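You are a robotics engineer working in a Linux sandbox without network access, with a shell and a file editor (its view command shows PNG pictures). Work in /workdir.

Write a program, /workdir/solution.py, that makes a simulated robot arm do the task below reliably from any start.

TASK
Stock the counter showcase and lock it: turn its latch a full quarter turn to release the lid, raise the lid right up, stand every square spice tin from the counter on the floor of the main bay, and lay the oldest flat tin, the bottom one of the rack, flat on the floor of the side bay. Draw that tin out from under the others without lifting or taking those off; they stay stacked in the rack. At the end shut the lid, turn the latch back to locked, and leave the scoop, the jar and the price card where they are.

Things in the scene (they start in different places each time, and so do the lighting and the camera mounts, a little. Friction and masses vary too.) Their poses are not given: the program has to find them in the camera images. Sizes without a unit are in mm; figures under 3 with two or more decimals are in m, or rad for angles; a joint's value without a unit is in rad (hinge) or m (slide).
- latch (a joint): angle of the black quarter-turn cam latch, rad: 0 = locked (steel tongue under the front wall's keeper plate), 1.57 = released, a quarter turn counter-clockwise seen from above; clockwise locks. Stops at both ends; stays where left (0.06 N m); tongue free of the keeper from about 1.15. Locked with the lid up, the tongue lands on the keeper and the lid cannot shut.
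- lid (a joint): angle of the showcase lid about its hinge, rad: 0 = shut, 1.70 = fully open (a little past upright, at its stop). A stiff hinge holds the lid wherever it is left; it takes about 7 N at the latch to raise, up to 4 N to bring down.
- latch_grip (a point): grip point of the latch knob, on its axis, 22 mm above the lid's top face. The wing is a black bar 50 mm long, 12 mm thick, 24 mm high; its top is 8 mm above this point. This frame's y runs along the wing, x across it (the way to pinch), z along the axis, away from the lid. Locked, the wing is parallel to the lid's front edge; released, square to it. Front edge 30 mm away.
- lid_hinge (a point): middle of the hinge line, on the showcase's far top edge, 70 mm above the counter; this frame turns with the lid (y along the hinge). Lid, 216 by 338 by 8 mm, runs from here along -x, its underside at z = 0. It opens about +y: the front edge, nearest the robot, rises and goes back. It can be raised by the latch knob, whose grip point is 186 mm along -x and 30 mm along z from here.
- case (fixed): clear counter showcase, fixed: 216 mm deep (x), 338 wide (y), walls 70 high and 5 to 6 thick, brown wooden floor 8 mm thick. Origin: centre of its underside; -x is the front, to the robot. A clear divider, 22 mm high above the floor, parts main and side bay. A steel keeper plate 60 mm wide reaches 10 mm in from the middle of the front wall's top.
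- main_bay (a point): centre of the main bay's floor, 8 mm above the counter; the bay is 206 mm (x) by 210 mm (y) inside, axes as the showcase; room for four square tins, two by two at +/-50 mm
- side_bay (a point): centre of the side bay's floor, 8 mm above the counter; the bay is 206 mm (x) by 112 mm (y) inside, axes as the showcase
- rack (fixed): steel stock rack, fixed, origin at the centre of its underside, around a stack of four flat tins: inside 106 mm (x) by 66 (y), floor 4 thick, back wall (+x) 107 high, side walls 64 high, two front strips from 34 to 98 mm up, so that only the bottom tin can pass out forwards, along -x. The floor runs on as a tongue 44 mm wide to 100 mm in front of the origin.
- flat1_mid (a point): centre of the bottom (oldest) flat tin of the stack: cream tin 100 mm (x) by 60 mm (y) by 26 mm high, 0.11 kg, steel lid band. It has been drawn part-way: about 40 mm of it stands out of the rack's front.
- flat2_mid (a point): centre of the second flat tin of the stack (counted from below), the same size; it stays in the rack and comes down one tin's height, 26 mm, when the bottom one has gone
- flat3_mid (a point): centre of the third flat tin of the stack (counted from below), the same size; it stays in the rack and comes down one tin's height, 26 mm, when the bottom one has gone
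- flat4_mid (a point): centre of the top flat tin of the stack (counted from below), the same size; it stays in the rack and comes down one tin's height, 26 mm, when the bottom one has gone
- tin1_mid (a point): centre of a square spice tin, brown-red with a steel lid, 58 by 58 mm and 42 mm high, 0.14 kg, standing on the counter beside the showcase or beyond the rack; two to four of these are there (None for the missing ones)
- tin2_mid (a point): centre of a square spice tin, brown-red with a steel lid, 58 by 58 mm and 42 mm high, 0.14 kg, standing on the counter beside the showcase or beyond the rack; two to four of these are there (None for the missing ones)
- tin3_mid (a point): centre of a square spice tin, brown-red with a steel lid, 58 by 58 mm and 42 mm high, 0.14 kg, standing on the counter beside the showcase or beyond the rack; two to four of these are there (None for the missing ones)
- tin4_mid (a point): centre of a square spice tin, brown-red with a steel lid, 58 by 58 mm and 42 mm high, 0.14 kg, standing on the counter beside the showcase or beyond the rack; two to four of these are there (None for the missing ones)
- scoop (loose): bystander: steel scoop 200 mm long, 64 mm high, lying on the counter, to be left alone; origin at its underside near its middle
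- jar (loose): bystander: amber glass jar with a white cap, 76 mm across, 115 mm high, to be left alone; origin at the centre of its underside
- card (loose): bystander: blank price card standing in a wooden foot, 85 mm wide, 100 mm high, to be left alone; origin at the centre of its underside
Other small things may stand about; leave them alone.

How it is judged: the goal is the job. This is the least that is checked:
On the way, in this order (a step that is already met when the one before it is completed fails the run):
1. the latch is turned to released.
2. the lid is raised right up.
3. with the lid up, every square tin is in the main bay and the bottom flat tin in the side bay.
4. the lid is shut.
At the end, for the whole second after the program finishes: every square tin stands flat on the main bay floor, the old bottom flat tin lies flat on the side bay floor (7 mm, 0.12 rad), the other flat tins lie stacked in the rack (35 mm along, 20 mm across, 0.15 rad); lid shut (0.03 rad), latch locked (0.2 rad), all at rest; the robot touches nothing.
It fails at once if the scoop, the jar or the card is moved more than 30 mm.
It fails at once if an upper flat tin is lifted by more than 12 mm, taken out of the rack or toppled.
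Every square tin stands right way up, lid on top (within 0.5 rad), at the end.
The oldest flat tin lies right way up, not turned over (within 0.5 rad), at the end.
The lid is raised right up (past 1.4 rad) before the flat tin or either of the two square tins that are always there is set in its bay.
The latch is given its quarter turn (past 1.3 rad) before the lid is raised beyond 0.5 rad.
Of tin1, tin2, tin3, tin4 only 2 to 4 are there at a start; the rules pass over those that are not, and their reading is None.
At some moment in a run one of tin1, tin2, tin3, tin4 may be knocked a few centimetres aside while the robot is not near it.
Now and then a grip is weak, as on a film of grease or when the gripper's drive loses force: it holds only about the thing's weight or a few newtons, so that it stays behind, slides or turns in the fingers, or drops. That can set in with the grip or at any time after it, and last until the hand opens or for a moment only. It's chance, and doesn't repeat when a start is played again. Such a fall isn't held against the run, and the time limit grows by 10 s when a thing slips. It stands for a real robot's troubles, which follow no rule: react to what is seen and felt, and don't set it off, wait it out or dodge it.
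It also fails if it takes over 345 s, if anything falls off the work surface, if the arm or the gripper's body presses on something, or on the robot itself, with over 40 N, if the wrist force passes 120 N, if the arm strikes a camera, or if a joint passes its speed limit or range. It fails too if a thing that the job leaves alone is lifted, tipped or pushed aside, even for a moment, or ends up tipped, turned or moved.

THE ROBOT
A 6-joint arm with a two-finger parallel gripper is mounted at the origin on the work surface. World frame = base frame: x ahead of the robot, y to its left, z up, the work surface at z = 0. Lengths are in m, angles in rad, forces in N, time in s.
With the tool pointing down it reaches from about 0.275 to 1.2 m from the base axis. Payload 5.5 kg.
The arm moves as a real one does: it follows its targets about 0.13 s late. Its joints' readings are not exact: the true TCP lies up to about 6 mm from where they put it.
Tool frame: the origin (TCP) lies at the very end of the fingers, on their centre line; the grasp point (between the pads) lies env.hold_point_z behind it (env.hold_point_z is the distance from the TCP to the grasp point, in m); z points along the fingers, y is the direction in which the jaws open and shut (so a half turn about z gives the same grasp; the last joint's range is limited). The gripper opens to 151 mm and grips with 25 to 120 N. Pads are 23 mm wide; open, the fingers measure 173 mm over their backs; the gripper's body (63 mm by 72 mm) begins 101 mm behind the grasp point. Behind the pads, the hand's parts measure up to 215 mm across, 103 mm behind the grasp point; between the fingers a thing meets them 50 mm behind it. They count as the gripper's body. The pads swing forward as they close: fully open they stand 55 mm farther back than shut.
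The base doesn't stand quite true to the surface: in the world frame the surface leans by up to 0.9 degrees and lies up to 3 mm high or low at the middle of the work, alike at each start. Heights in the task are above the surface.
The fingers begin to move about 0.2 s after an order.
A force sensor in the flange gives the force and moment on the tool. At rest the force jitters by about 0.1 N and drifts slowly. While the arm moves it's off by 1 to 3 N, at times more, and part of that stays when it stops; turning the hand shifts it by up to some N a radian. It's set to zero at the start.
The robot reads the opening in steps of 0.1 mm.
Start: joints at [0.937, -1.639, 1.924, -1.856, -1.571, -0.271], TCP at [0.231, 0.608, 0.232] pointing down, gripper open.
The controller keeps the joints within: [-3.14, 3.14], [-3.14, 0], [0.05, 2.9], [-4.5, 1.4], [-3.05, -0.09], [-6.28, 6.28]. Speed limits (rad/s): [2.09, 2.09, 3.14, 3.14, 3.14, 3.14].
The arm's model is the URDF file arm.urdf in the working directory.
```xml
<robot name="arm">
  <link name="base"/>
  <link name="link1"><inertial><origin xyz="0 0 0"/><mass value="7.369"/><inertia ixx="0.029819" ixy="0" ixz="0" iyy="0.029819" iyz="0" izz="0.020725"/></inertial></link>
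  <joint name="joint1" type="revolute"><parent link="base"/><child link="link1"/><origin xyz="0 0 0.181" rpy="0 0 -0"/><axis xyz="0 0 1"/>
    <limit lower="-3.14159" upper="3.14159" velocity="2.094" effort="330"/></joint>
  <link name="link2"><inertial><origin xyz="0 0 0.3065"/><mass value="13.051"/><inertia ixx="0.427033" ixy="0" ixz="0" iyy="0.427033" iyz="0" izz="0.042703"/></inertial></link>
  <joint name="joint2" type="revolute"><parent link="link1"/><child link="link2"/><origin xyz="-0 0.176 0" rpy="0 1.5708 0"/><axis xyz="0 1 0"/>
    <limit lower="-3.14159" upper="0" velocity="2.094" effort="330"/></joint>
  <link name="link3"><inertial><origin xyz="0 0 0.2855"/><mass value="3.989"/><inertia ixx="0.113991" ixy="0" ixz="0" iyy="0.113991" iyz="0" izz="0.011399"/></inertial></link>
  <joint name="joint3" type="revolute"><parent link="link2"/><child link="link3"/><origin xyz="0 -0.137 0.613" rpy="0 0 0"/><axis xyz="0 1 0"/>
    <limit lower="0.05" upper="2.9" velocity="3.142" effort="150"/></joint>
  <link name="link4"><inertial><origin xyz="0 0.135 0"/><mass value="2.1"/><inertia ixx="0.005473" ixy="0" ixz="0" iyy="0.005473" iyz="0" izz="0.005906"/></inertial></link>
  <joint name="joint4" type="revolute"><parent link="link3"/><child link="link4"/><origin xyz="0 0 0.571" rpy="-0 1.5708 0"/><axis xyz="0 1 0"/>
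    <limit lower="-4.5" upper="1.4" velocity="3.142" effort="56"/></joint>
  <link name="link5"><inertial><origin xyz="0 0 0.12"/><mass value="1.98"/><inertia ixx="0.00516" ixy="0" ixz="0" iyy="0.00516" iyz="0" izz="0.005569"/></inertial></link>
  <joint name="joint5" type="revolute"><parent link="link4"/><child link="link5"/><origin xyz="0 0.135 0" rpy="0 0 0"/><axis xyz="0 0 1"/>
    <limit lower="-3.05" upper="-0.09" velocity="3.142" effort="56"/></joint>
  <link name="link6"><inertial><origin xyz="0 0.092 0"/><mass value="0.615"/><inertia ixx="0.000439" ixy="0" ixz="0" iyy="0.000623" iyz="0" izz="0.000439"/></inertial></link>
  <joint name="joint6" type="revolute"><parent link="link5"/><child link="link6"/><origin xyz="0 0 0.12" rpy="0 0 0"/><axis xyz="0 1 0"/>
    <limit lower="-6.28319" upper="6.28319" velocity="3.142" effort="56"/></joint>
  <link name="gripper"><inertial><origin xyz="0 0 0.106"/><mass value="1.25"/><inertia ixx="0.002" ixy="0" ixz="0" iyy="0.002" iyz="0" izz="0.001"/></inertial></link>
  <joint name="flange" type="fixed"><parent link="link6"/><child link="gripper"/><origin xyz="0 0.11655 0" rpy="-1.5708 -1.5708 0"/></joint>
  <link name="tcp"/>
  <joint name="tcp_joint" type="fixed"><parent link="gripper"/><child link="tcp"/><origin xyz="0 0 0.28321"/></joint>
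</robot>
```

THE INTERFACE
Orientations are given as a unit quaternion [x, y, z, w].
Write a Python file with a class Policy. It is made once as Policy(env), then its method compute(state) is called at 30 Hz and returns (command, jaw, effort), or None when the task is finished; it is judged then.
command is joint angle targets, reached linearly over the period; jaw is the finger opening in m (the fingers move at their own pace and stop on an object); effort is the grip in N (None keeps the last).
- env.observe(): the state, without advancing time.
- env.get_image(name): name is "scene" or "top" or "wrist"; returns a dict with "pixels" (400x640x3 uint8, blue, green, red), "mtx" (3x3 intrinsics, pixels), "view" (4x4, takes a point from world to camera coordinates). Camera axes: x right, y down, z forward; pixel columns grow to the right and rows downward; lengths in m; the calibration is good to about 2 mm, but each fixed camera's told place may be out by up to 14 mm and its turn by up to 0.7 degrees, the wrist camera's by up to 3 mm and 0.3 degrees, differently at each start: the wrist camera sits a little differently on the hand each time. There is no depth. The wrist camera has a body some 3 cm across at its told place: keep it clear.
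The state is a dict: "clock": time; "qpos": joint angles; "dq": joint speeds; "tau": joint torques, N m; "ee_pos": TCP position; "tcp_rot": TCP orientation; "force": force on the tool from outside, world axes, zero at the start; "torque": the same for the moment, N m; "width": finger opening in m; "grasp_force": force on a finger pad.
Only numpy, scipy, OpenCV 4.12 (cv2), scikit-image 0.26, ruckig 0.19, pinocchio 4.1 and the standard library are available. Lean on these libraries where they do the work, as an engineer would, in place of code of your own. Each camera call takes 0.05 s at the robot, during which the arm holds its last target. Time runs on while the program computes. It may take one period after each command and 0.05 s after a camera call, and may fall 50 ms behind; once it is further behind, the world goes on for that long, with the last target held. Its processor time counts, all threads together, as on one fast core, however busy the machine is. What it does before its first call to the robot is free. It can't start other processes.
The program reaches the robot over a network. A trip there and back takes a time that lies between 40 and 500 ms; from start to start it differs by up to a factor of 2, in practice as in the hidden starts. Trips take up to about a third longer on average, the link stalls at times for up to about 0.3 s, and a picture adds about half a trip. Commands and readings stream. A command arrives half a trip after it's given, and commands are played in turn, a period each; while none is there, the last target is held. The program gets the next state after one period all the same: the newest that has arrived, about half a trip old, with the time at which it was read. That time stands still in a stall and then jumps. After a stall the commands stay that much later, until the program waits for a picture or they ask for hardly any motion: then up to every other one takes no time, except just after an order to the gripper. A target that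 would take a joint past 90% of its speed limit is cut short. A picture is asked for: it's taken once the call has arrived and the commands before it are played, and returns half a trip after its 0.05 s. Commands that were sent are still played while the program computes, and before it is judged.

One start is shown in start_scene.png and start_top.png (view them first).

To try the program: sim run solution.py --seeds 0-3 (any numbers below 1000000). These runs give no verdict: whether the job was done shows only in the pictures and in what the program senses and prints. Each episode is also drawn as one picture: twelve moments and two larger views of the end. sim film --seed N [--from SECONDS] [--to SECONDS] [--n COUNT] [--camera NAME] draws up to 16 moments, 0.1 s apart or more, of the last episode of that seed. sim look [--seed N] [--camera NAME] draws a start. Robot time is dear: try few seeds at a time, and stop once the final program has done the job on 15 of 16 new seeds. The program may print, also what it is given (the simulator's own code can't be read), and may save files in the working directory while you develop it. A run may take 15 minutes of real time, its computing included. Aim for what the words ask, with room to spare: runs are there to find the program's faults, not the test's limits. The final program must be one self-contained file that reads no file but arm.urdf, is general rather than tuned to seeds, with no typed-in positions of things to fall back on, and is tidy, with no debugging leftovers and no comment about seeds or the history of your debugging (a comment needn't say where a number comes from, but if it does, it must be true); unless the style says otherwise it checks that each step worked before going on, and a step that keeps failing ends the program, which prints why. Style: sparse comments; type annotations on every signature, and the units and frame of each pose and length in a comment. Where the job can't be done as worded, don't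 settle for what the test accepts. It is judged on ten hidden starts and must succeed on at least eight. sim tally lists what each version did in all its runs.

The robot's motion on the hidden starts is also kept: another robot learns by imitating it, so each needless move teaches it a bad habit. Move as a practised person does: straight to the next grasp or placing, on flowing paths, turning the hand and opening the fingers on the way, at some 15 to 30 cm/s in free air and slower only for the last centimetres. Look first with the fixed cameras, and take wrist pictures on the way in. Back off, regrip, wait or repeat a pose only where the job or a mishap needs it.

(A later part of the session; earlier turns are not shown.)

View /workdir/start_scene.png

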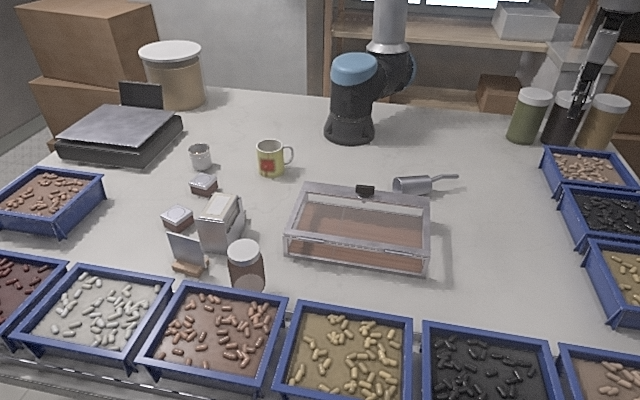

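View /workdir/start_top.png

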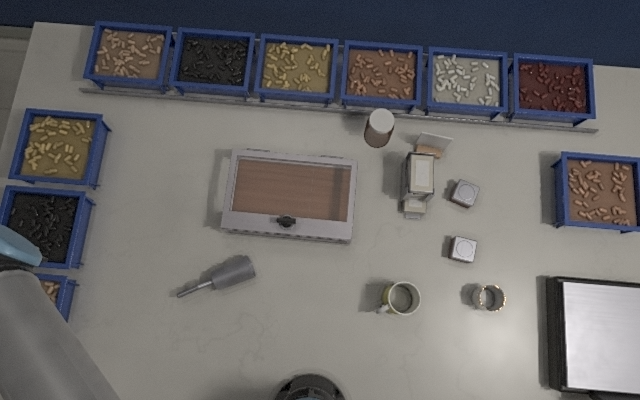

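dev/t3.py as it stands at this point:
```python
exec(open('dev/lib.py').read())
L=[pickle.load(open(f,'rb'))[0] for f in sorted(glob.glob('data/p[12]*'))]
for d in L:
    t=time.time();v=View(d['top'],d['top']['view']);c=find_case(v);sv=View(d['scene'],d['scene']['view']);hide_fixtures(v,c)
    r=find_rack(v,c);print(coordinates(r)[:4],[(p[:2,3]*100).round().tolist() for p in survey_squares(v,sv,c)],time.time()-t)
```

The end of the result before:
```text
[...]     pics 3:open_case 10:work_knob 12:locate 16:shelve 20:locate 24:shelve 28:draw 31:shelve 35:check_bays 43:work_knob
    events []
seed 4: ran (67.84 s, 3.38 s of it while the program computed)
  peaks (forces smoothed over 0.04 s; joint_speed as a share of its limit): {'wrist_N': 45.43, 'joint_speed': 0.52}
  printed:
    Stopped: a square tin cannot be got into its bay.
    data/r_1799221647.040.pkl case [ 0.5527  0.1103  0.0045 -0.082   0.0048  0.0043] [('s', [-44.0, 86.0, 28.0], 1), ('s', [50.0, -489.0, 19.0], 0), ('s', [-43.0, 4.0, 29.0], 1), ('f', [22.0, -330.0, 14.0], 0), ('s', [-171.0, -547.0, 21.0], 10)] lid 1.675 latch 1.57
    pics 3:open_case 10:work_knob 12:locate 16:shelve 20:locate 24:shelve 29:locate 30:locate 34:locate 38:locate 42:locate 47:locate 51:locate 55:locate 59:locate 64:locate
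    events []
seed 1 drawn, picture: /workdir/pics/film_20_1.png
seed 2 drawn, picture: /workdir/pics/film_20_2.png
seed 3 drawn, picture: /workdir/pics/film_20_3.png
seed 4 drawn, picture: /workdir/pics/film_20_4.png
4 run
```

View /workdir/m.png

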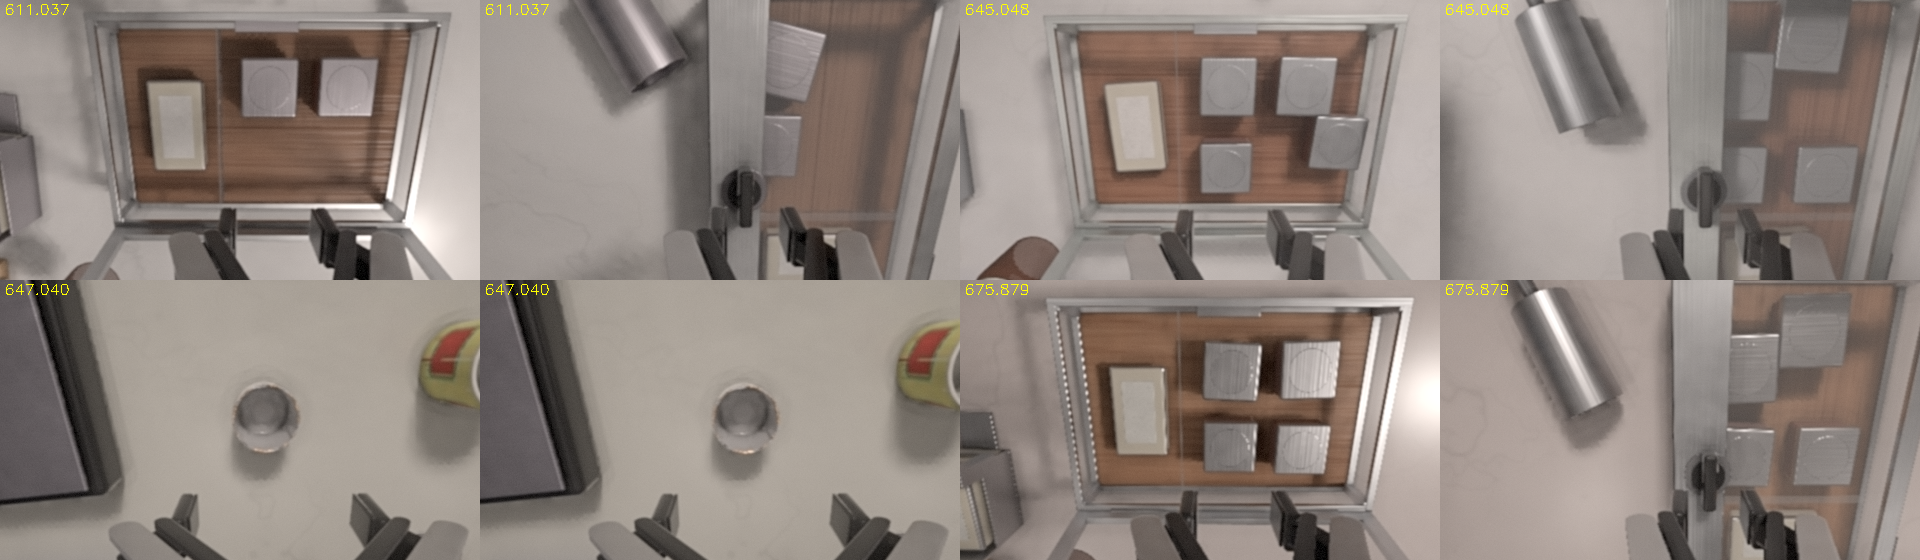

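```bash
cd /workdir; python3 -c "
exec(open('dev/lib.py').read())
r=Run('645.048');r.table(44.5,47.5,3);A=[r.pics[i]['pixels'] for i in (13,14)]
r=Run('675.879');r.table(54.5,64,4);v=r.view(16);c=r.pics[16]['case'];A+=[draw(r.pics[16],v,moved(lid_pose(c,.045),LID_EDGES),1),draw(r.pics[16],v,moved(lid_pose(c,0),LID_EDGES),1)]
print(coordinates(r.pics[4]['case']),coordinates(c),coordinates(fit_shut_case(v,c)[0]))
r=Run('647.040');r.table(30,34,4);A+=[r.pics[i]['pixels'] for i in (1,7,9,10)]
for i in (7,9,10,11):
  v=r.view(i);c=r.pics[i]['case'];print([(round(s,2),coordinates(t)) for s,t in find_upright(v,SQUARE,c,pose((.38,-.4,0)),(.15,.1),8)[:3]])
print([(round(s,2),coordinates(t)) for s,t in find_fallen(v,SQUARE,c,pose((.34,-.42,0)),(.11,.13),[(np.eye(4),(.1,.1,.1))])[:3]])
sheet(A,3)"
```

View /workdir/m.png

```text
 44.54 [ 525.  -227.6   12.6] [-0.03 -0.14] F [-0.3  9.5  1.1] w 86.0/86 g 0 stock/draw/pick/move 1.68 1.57
 44.63 [ 525.1 -227.6   11.4] [-0.03 -0.14] F [ 0.  10.3  0.6] w 86.0/86 g 0 stock/draw/pick/move 1.68 1.57
 44.74 [ 525.1 -227.6   11.4] [-0.03 -0.14] F [-0.5  9.9 -1. ] w 86.0/48 g 0 stock/draw/pick/grip/wait 1.68 1.57
 44.84 [ 525.1 -227.6   11.4] [-0.03 -0.14] F [-0.1  9.4  0.2] w 86.0/48 g 0 stock/draw/pick/grip/wait 1.68 1.57
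 44.94 [ 525.1 -227.6   11.4] [-0.03 -0.14] F [-0.5  9.2  1.3] w 86.0/48 g 0 stock/draw/pick/grip/wait 1.68 1.57
 45.04 [ 525.1 -227.6   11.4] [-0.03 -0.14] F [-0.4  9.5  0.9] w 74.4/48 g 0 stock/draw/pick/grip/wait 1.68 1.57
 45.14 [ 525.  -227.6   11.4] [-0.03 -0.14] F [-5.5 13.  21.2] w 59.2/48 g 22 stock/draw/shelve/haul/move 1.68 1.57
 45.24 [ 522.1 -227.5   11.4] [-0.03 -0.14] F [-1.2  9.7  4.5] w 59.1/48 g 27 stock/draw/shelve/haul/move 1.68 1.57
 45.34 [ 513.5 -227.3   11.4] [-0.03 -0.14] F [1.  9.2 2.7] w 59.1/48 g 27 stock/draw/shelve/haul/move 1.68 1.57
 45.44 [ 502.5 -226.9   11.5] [-0.03 -0.14] F [1.3 9.6 1.8] w 59.1/48 g 27 stock/draw/shelve/haul/move 1.68 1.57
 45.53 [ 491.5 -226.5   11.6] [-0.03 -0.14] F [2.  9.3 0.2] w 59.1/48 g 27 stock/draw/shelve/haul/move 1.68 1.57
 45.64 [ 480.6 -226.2   11.7] [-0.03 -0.14] F [ 2.2  9.4 -0.9] w 59.1/48 g 27 stock/draw/shelve/haul/move 1.68 1.57
 45.74 [ 469.6 -225.8   11.8] [-0.03 -0.14] F [ 0.2  8.9 -0.4] w 59.1/48 g 27 stock/draw/shelve/haul/move 1.68 1.57
 45.84 [ 458.6 -225.5   11.9] [-0.03 -0.14] F [-1.1  9.2  0.1] w 59.1/48 g 27 stock/draw/shelve/haul/move 1.68 1.57
 45.94 [ 447.8 -225.1   12.2] [-0.03 -0.14] F [0.4 9.4 0.2] w 59.1/48 g 27 stock/draw/shelve/haul/move 1.68 1.57
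 46.04 [ 440.4 -224.9   15.5] [-0.03 -0.14] F [ 0.5  9.4 -0.1] w 59.1/48 g 27 stock/draw/shelve/haul/move 1.68 1.57
 46.14 [ 438.3 -224.8   26.2] [-0.03 -0.14] F [-0.5 10.3 -1.1] w 59.1/48 g 27 stock/draw/shelve/haul/move 1.68 1.57
 46.24 [ 438.2 -224.8   45.8] [-0.03 -0.14] F [-1.4 10.3 -1.2] w 59.1/48 g 27 stock/draw/shelve/haul/move 1.68 1.57
 46.34 [ 438.7 -224.7   48.8] [-0.03 -0.14] F [-0.9  9.6 -3.5] w 59.1/48 g 27 stock/draw/shelve/haul/move 1.68 1.57
 46.44 [ 439.7 -224.5   22.8] [-0.03 -0.14] F [-2.2 11.7 -2. ] w 59.1/67 g 27 stock/draw/shelve/haul/let_go/release/wait 1.68 1.57
 46.53 [ 439.7 -224.5   22.8] [-0.03 -0.14] F [-0.8  9.7  7. ] w 59.1/67 g 27 stock/draw/shelve/haul/let_go/release/wait 1.68 1.57
 46.64 [ 439.7 -224.5   22.8] [-0.03 -0.14] F [-0.8  9.1 -2.9] w 59.1/67 g 27 stock/draw/shelve/haul/let_go/release/wait 1.68 1.57
 46.74 [ 439.7 -224.5   22.8] [-0.03 -0.14] F [-0.2  9.2 -0.2] w 60.6/67 g 0 stock/draw/shelve/haul/let_go/release/wait 1.68 1.57
 46.84 [ 439.7 -224.5   24.2] [-0.03 -0.14] F [-0.1  9.8  0.4] w 67.0/67 g 0 stock/draw/travel/move 1.68 1.57
 46.94 [ 439.7 -224.5   31.8] [-0.03 -0.14] F [-0.7  9.9  0.8] w 67.0/67 g 0 stock/draw/travel/move 1.68 1.57
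 47.04 [ 439.7 -224.5   48.3] [-0.03 -0.14] F [-0.9 10.  -0.4] w 67.0/67 g 0 stock/draw/travel/move 1.68 1.57
 47.14 [ 439.7 -224.5   72.7] [-0.03 -0.14] F [-0.6 10.5 -2.2] w 67.0/67 g 0 stock/draw/travel/move 1.68 1.57
 47.23 [ 441.4 -224.5   99.2] [-0.03 -0.14] F [-0.5 10.  -0.6] w 67.0/67 g 0 stock/draw/travel/move 1.68 1.57
 47.34 [ 448.4 -224.7  120.2] [-0.03 -0.14] F [-0.1  8.8  1.1] w 67.0/67 g 0 stock/draw/travel/move 1.68 1.57
 47.44 [ 462.4 -225.   134.2] [-0.03 -0.14] F [-1.4  9.3  1.6] w 67.0/86 g 0 stock/draw/travel/move 1.68 1.57
 54.50 [564.3  99.  239.4] [-0.08  0.43] F [  5.4 -12.4  -5.2] w 10.7/0 g 36 shut_case/work_knob/move 1.68 1.57
 54.63 [542.5 100.8 229. ] [-0.08  0.38] F [  7.1 -11.3  -3. ] w 10.6/0 g 35 shut_case/work_knob/move 1.68 1.57
 54.77 [522.3 102.5 215.8] [-0.08  0.32] F [  4.7 -13.   -2.4] w 10.6/0 g 33 shut_case/work_knob/move 1.68 1.57
 54.90 [503.9 104.  200.1] [-0.08  0.27] F [  2.8 -13.8   1.2] w 10.6/0 g 31 shut_case/work_knob/move 1.68 1.57
 55.03 [487.8 105.4 182. ] [-0.08  0.21] F [  0.4 -13.5   1.7] w 10.6/0 g 28 shut_case/work_knob/move 1.68 1.57
 55.17 [474.1 106.6 162. ] [-0.08  0.16] F [ -4.  -13.8   5.3] w 10.6/0 g 26 shut_case/work_knob/move 1.68 1.57
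 55.30 [464.6 107.5 143.9] [-0.08  0.11] F [ -6.8 -12.3   7.2] w 10.6/0 g 25 shut_case/work_knob/move 1.68 1.57
 55.43 [460.5 107.9 134.1] [-0.08  0.09] F [ -5.4 -12.9   3.4] w 10.6/0 g 25 shut_case/work_knob/move 1.68 1.57
 55.56 [456.8 108.2 123.6] [-0.08  0.06] F [ -2.2 -13.8   0.9] w 10.6/0 g 25 shut_case/work_knob/move 1.68 1.57
 55.69 [454.2 108.5 114.5] [-0.08  0.04] F [ -3.8 -13.1   2.4] w 10.6/0 g 25 shut_case/work_knob/move 1.68 1.57
 55.83 [451.6 108.7 103.2] [-0.08  0.02] F [ -2.9 -12.9   3.7] w 10.6/0 g 25 shut_case/work_knob/move 1.68 1.57
 55.96 [450.  108.9  94.6] [-0.08 -0.  ] F [ -6.3 -12.5   3.3] w 10.6/0 g 25 shut_case/work_knob/move 1.68 1.57
 56.10 [449.3 109.   90.6] [-0.08 -0.01] F [ -3.5 -13.7   2.8] w 10.6/0 g 25 shut_case/work_knob/move 1.68 1.57
 56.23 [449.2 109.   90.4] [-0.08 -0.01] F [ -1.6 -12.7   0.7] w 10.6/0 g 25 shut_case/work_knob/move 1.68 1.57
 56.37 [449.2 109.   90.4] [-0.13 -0.01] F [-12.9 -12.2  26.1] w 10.6/0 g 28 shut_case/work_knob/move 1.68 1.57
 56.50 [449.2 109.   90.4] [-0.27 -0.01] F [-17.1 -11.1  32.6] w 10.6/0 g 29 shut_case/work_knob/move 1.68 1.57
 56.62 [449.3 109.   90.4] [-0.48 -0.01] F [-18.7 -10.9  33.9] w 10.6/0 g 29 shut_case/work_knob/move 1.68 1.57
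 56.77 [449.3 109.   90.4] [-0.7 -0. ] F [-17.7 -12.1  33.5] w 10.6/0 g 29 shut_case/work_knob/move 1.68 1.57
 56.90 [449.3 109.   90.4] [-0.92  0.  ] F [-15.6 -11.4  31.4] w 10.6/0 g 29 shut_case/work_knob/move 1.68 1.57
 57.03 [449.3 109.   90.4] [-1.14  0.  ] F [-14.3 -10.8  32.9] w 10.6/0 g 29 shut_case/work_knob/move 1.68 1.57
 57.16 [449.3 109.1  90.4] [-1.36  0.01] F [-14.4 -13.2  31. ] w 10.6/0 g 29 shut_case/work_knob/move 1.68 1.57
 57.30 [449.3 109.1  90.4] [-1.54  0.01] F [-12.8 -13.1  30.2] w 10.6/0 g 28 shut_case/work_knob/move 1.68 1.57
 57.42 [449.3 109.1  90.4] [-1.63  0.01] F [-11.7 -13.   29.1] w 10.6/0 g 28 shut_case/work_knob/move 1.68 1.57
 57.57 [449.3 109.1  90.4] [-1.65  0.01] F [-11.4 -13.5  28.9] w 10.6/0 g 28 shut_case/work_knob/move 1.68 1.57
 57.70 [449.3 109.1  90.4] [-1.65  0.01] F [-11.  -13.   28.3] w 10.6/36 g 28 shut_case/work_knob/release/wait 1.68 1.57
 57.83 [449.3 109.1  90.4] [-1.65  0.01] F [-11.  -13.8  28.5] w 10.6/36 g 28 shut_case/work_knob/release/wait 1.68 1.57
 57.97 [449.3 109.1  90.9] [-1.65  0.01] F [-0.9  0.1 -0.4] w 22.2/36 g 0 shut_case/work_knob/move 1.68 1.57
 58.10 [449.1 109.   99.4] [-1.65  0.01] F [-0.7  0.7  0.2] w 36.0/36 g 0 shut_case/work_knob/move 1.68 1.57
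 58.23 [448.7 108.7 122.4] [-1.65  0.01] F [ 0.8  0.4 -1.5] w 36.0/36 g 0 shut_case/work_knob/move 1.68 1.57
 58.37 [448.2 108.5 145.9] [-1.65  0.01] F [-0.5  0.5 -0.7] w 36.0/36 g 0 shut_case/work_knob/move 1.68 1.57
 58.50 [448.  108.4 154.7] [-1.65  0.01] F [-0.2 -0.7 -0.1] w 36.0/36 g 0 shut_case/work_knob/move 1.68 1.57
 58.62 [448.1 108.4 155.3] [-1.65  0.01] F [0.4 0.4 1.4] w 36.0/36 g 0 shut_case/work_knob/move 0.04 0.00
 58.94 [448.9 108.5 151.7] [-1.65  0.01] F [ 0.1  0.4 -0.5] w 36.0/36 g 0 shut_case/work_knob/move 0.04 0.00
 59.08 [450.8 108.9 136.8] [-1.65 -0.01] F [-0.5  0.6  0.4] w 36.0/36 g 0 shut_case/work_knob/move 0.04 0.00
 59.20 [451.1 108.9 117.9] [-1.65 -0.02] F [-0.7  0.5  1.5] w 36.0/36 g 0 shut_case/work_knob/move 0.04 0.00
 59.33 [450.6 108.7 104.1] [-1.65 -0.02] F [ 0.2 -0.4  0.8] w 36.0/36 g 0 shut_case/work_knob/move 0.04 0.00
 59.48 [450.5 108.6 100.2] [-1.65 -0.02] F [ 0.3  1.4 -0.7] w 36.0/36 g 0 shut_case/work_knob/move 0.04 0.00
 59.61 [450.5 108.6 100.2] [-1.65 -0.02] F [ 0.7  0.1 -0.5] w 36.0/0 g 0 shut_case/work_knob/grip/wait 0.04 0.00
 59.74 [450.5 108.6 100.2] [-1.65 -0.02] F [ 0.   0.3 -0.3] w 36.0/0 g 0 shut_case/work_knob/grip/wait 0.04 0.00
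 59.88 [450.5 108.6 100.2] [-1.65 -0.02] F [0.6 0.5 0.3] w 29.7/0 g 0 shut_case/work_knob/grip/wait 0.04 0.00
 60.01 [450.5 108.6 100.2] [-1.65 -0.02] F [-10.7   2.   18.3] w 10.1/0 g 25 shut_case/work_knob/move 0.04 0.00
 60.14 [450.5 108.6 100.2] [-1.62 -0.02] F [-8.6  1.4 11.7] w 10.1/0 g 25 shut_case/work_knob/move 0.04 0.00
 60.27 [450.5 108.6 100.2] [-1.5  -0.02] F [-8.9  0.6 11.6] w 10.1/0 g 25 shut_case/work_knob/move 0.04 0.00
 60.40 [450.5 108.7 100.2] [-1.3  -0.01] F [-8.6  1.5 14.3] w 10.1/0 g 25 shut_case/work_knob/move 0.04 0.00
 60.54 [450.6 108.7 100.2] [-1.08 -0.01] F [-14.4   0.7  17. ] w 10.1/0 g 25 shut_case/work_knob/move 0.04 0.00
 60.67 [450.6 108.7 100.2] [-0.86 -0.  ] F [-17.3   1.   21.8] w 10.1/0 g 26 shut_case/work_knob/move 0.04 0.00
 60.81 [450.6 108.7 100.2] [-0.64  0.  ] F [-21.3  -2.2  26.7] w 10.1/0 g 26 shut_case/work_knob/move 0.04 0.00
 60.94 [450.7 108.8 100.2] [-0.42  0.  ] F [-25.1  -1.9  27.3] w 10.1/0 g 26 shut_case/work_knob/move 0.04 0.00
 61.08 [450.7 108.8 100.2] [-0.23  0.01] F [-29.3  -5.8  31.3] w 10.1/0 g 27 shut_case/work_knob/move 0.04 0.00
 61.20 [450.7 108.8 100.2] [-0.11  0.01] F [-30.9  -8.1  31.2] w 10.1/0 g 27 shut_case/work_knob/move 0.04 0.00
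 61.34 [450.7 108.8 100.2] [-0.08  0.01] F [-33.7  -9.7  33. ] w 10.1/0 g 27 shut_case/work_knob/move 0.04 0.00
 61.48 [450.5 108.9  99. ] [-0.08  0.01] F [-32.7 -12.2  32.3] w 10.1/0 g 27 shut_case/work_knob/move 0.04 0.00
 61.61 [449.7 109.   93.2] [-0.08 -0.01] F [-35.5 -11.9  38.1] w 10.1/0 g 28 shut_case/work_knob/move 0.04 0.00
 61.73 [449.2 109.   90.4] [-0.08 -0.01] F [-32.3 -10.7  51. ] w 10.3/0 g 30 shut_case/work_knob/move 0.04 0.00
 61.88 [449.2 109.   90.4] [-0.09 -0.01] F [-24.8 -10.2  64. ] w 10.3/0 g 34 shut_case/work_knob/move 0.04 0.00
 62.00 [449.2 109.   90.4] [-0.16 -0.01] F [-24.  -10.4  66.2] w 10.3/0 g 36 shut_case/work_knob/move 0.04 0.00
 62.14 [449.2 109.   90.4] [-0.32 -0.01] F [-23.6 -10.7  66.4] w 10.3/0 g 36 shut_case/work_knob/move 0.04 0.00
 62.24 [449.3 109.   90.4] [-0.54 -0.  ] F [-24.3 -12.2  67. ] w 10.3/0 g 36 shut_case/work_knob/move 0.04 0.00
 62.40 [449.3 109.   90.4] [-0.76 -0.  ] F [-23.5 -14.8  64.9] w 10.3/0 g 36 shut_case/work_knob/move 0.04 0.00
 62.53 [449.3 109.   90.4] [-0.98  0.  ] F [-23.9 -17.9  65.4] w 10.3/0 g 36 shut_case/work_knob/move 0.04 0.00
 62.67 [449.3 109.1  90.4] [-1.2   0.01] F [-24.2 -21.5  61.4] w 10.3/0 g 35 shut_case/work_knob/move 0.04 0.00
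 62.81 [449.3 109.1  90.4] [-1.41  0.01] F [-24.5 -24.1  61.8] w 10.3/0 g 35 shut_case/work_knob/move 0.04 0.00
 62.94 [449.3 109.1  90.4] [-1.57  0.01] F [-27.8 -24.6  61.5] w 10.3/0 g 35 shut_case/work_knob/move 0.04 0.00
 63.08 [449.3 109.1  90.4] [-1.64  0.01] F [-29.1 -27.   62. ] w 10.3/0 g 36 shut_case/work_knob/move 0.04 0.00
 63.20 [449.3 109.1  90.4] [-1.65  0.01] F [-30.2 -27.5  61.5] w 10.3/36 g 36 shut_case/work_knob/release/wait 0.04 0.00
 63.33 [449.3 109.1  90.4] [-1.65  0.01] F [-29.7 -26.7  61. ] w 10.3/36 g 36 shut_case/work_knob/release/wait 0.04 0.00
 63.47 [449.3 109.1  90.4] [-1.65  0.01] F [-30.6 -27.8  62.1] w 10.3/36 g 36 shut_case/work_knob/release/wait 0.04 0.00
 63.61 [449.3 109.1  90.9] [-1.65  0.01] F [ 0.2  0.7 -0.7] w 20.6/36 g 0 shut_case/work_knob/move 0.04 0.00
 63.74 [449.1 109.   99.4] [-1.65  0.01] F [ 0.5 -0.1 -0.3] w 35.9/36 g 0 shut_case/work_knob/move 0.04 0.00
 63.88 [448.7 108.7 122.4] [-1.65  0.01] F [ 0.1 -0.1 -0.6] w 36.0/36 g 0 shut_case/work_knob/move 0.04 0.00
[ 0.5294  0.1023  0.0021 -0.0793 -0.0067  0.0056] [ 0.5279  0.1033  0.0021 -0.0792 -0.0067  0.0056] [ 0.5291  0.0994  0.0027 -0.0781 -0.0092  0.0093]
 30.12 [ 356.3 -437.1  156.7] [-0.13  0.  ] F [ 6.7 -0.4 -0.1] w 100.0/84 g 0 stock/pick/move 1.67 1.57
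 30.26 [ 346.4 -435.8  130.6] [-0.21  0.  ] F [8.2 0.7 0.9] w 85.0/84 g 0 stock/pick/move 1.67 1.57
 30.39 [ 335.5 -434.2   99.8] [-0.29  0.  ] F [ 7.6  0.2 -0.5] w 83.9/84 g 0 stock/pick/move 1.67 1.57
 30.52 [ 329.8 -433.4   73.4] [-0.34  0.  ] F [ 7.2 -0.9  1.3] w 83.9/84 g 0 stock/pick/move 1.67 1.57
 30.66 [ 328.5 -433.2   53.7] [-0.35  0.  ] F [ 6.7  0.1 -1.1] w 83.9/84 g 0 stock/pick/move 1.67 1.57
 30.79 [ 328.5 -433.1   37.5] [-0.35  0.  ] F [ 6.  -1.6  1.2] w 83.9/84 g 0 stock/pick/move 1.67 1.57
 30.93 [ 328.5 -433.1   22. ] [-0.35  0.  ] F [ 6.3 -0.7  0.8] w 83.9/84 g 0 stock/pick/move 1.67 1.57
 31.06 [ 328.5 -433.    14.2] [-0.35  0.  ] F [6.5 0.3 0.1] w 83.9/84 g 0 stock/pick/move 1.67 1.57
 31.19 [ 328.5 -433.    13.7] [-0.35  0.  ] F [ 7.2 -1.  -0.2] w 83.9/46 g 0 stock/pick/grip/wait 1.67 1.57
 31.32 [ 328.5 -433.    13.7] [-0.35  0.  ] F [ 6.  -0.9  0.1] w 83.9/46 g 0 stock/pick/grip/wait 1.67 1.57
 31.46 [ 328.5 -433.    13.7] [-0.35  0.  ] F [ 5.9 -1.1  0.2] w 78.9/46 g 0 stock/pick/grip/wait 1.67 1.57
 31.59 [ 328.5 -433.    13.7] [-0.35  0.  ] F [ 5.8 -1.1  4. ] w 62.8/46 g 26 stock/pick/grip/wait 1.67 1.57
 31.73 [ 328.5 -433.    13.7] [-0.35  0.  ] F [ 5.8 -0.4  4.6] w 62.8/46 g 26 stock/pick/grip/wait 1.67 1.57
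 31.86 [ 328.5 -433.    13.7] [-0.35  0.  ] F [ 5.8 -1.   4.8] w 62.8/46 g 26 stock/pick/grip/wait 1.67 1.57
 31.99 [ 328.5 -433.    13.7] [-0.35  0.  ] F [ 5.8 -1.   4.9] w 62.8/46 g 26 stock/pick/grip/wait 1.67 1.57
 32.12 [ 328.5 -433.    13.7] [-0.35  0.  ] F [ 5.7 -0.9  5. ] w 62.8/46 g 26 stock/pick/grip/wait 1.67 1.57
 32.25 [ 328.5 -433.    13.7] [-0.35  0.  ] F [ 5.7 -0.9  4.8] w 62.8/84 g 26 stock/pick/release/wait 1.67 1.57
 32.38 [ 328.5 -433.    13.7] [-0.35  0.  ] F [ 5.6 -1.   4.6] w 62.8/84 g 26 stock/pick/release/wait 1.67 1.57
 32.52 [ 328.5 -433.    15.1] [-0.35  0.  ] F [ 5.8 -0.8  0.1] w 78.4/84 g 0 stock/locate/travel/move 1.67 1.57
 32.66 [ 328.5 -433.    27.2] [-0.35  0.  ] F [ 6.  -0.5 -0.5] w 83.9/84 g 0 stock/locate/travel/move 1.67 1.57
 32.79 [ 328.5 -433.    54.8] [-0.35  0.  ] F [ 6.  -0.  -0.8] w 83.9/84 g 0 stock/locate/travel/move 1.67 1.57
 32.92 [ 328.9 -433.1   91.4] [-0.35  0.  ] F [ 5.9 -1.6 -2.8] w 83.9/84 g 0 stock/locate/travel/move 1.67 1.57
 33.06 [ 334.  -433.6  126.4] [-0.31  0.  ] F [ 6.1 -1.1 -1.5] w 83.9/84 g 0 stock/locate/travel/move 1.67 1.57
 33.18 [ 346.6 -434.9  153.4] [-0.21  0.  ] F [5.9 0.6 0.4] w 83.9/100 g 0 stock/locate/travel/move 1.67 1.57
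 33.32 [ 358.9 -436.1  167.7] [-0.12  0.  ] F [ 7.5 -0.2  1.7] w 83.9/100 g 0 stock/locate/travel/move 1.67 1.57
 33.45 [ 363.7 -436.6  172.4] [-0.08  0.  ] F [ 7.3 -1.   1.9] w 98.3/100 g 0 stock/locate/travel/move 1.67 1.57
 33.59 [ 364.  -436.6  172.7] [-0.08  0.  ] F [ 6.9 -0.4  0.2] w 100.0/84 g 0 stock/pick/move 1.67 1.57
[(0.77, array([ 0.4516, -0.3772,  0.0239, -0.2739, -0.    ,  0.    ])), (0.62, array([ 0.3279, -0.4349,  0.0241,  0.1555,  0.    , -0.    ])), (0.39, array([ 0.3868, -0.422 ,  0.0239,  0.3721, -0.    ,  0.    ]))]
[(0.4, array([ 0.3343, -0.434 ,  0.0239, -0.2773, -0.    ,  0.    ])), (0.2, array([ 0.3562, -0.3945,  0.0239, -0.5978, -0.    ,  0.    ]))]
[(0.65, array([ 0.3282, -0.4288,  0.0239,  0.383 ,  0.    ,  0.    ]))]
[(0.64, array([ 0.3312, -0.4324,  0.0242, -0.3311, -0.    ,  0.    ])), (0.25, array([ 0.3831, -0.4636,  0.0236, -0.737 , -0.    , -0.    ])), (0.15, array([ 0.5173, -0.4022,  0.0232,  0.5419, -0.    ,  0.    ]))]
[(0.65, array([ 0.3289, -0.4326,  0.0242, -0.2927, -0.    ,  0.    ])), (0.25, array([ 0.3831, -0.4637,  0.0236, -0.7346, -0.    , -0.    ]))]
```

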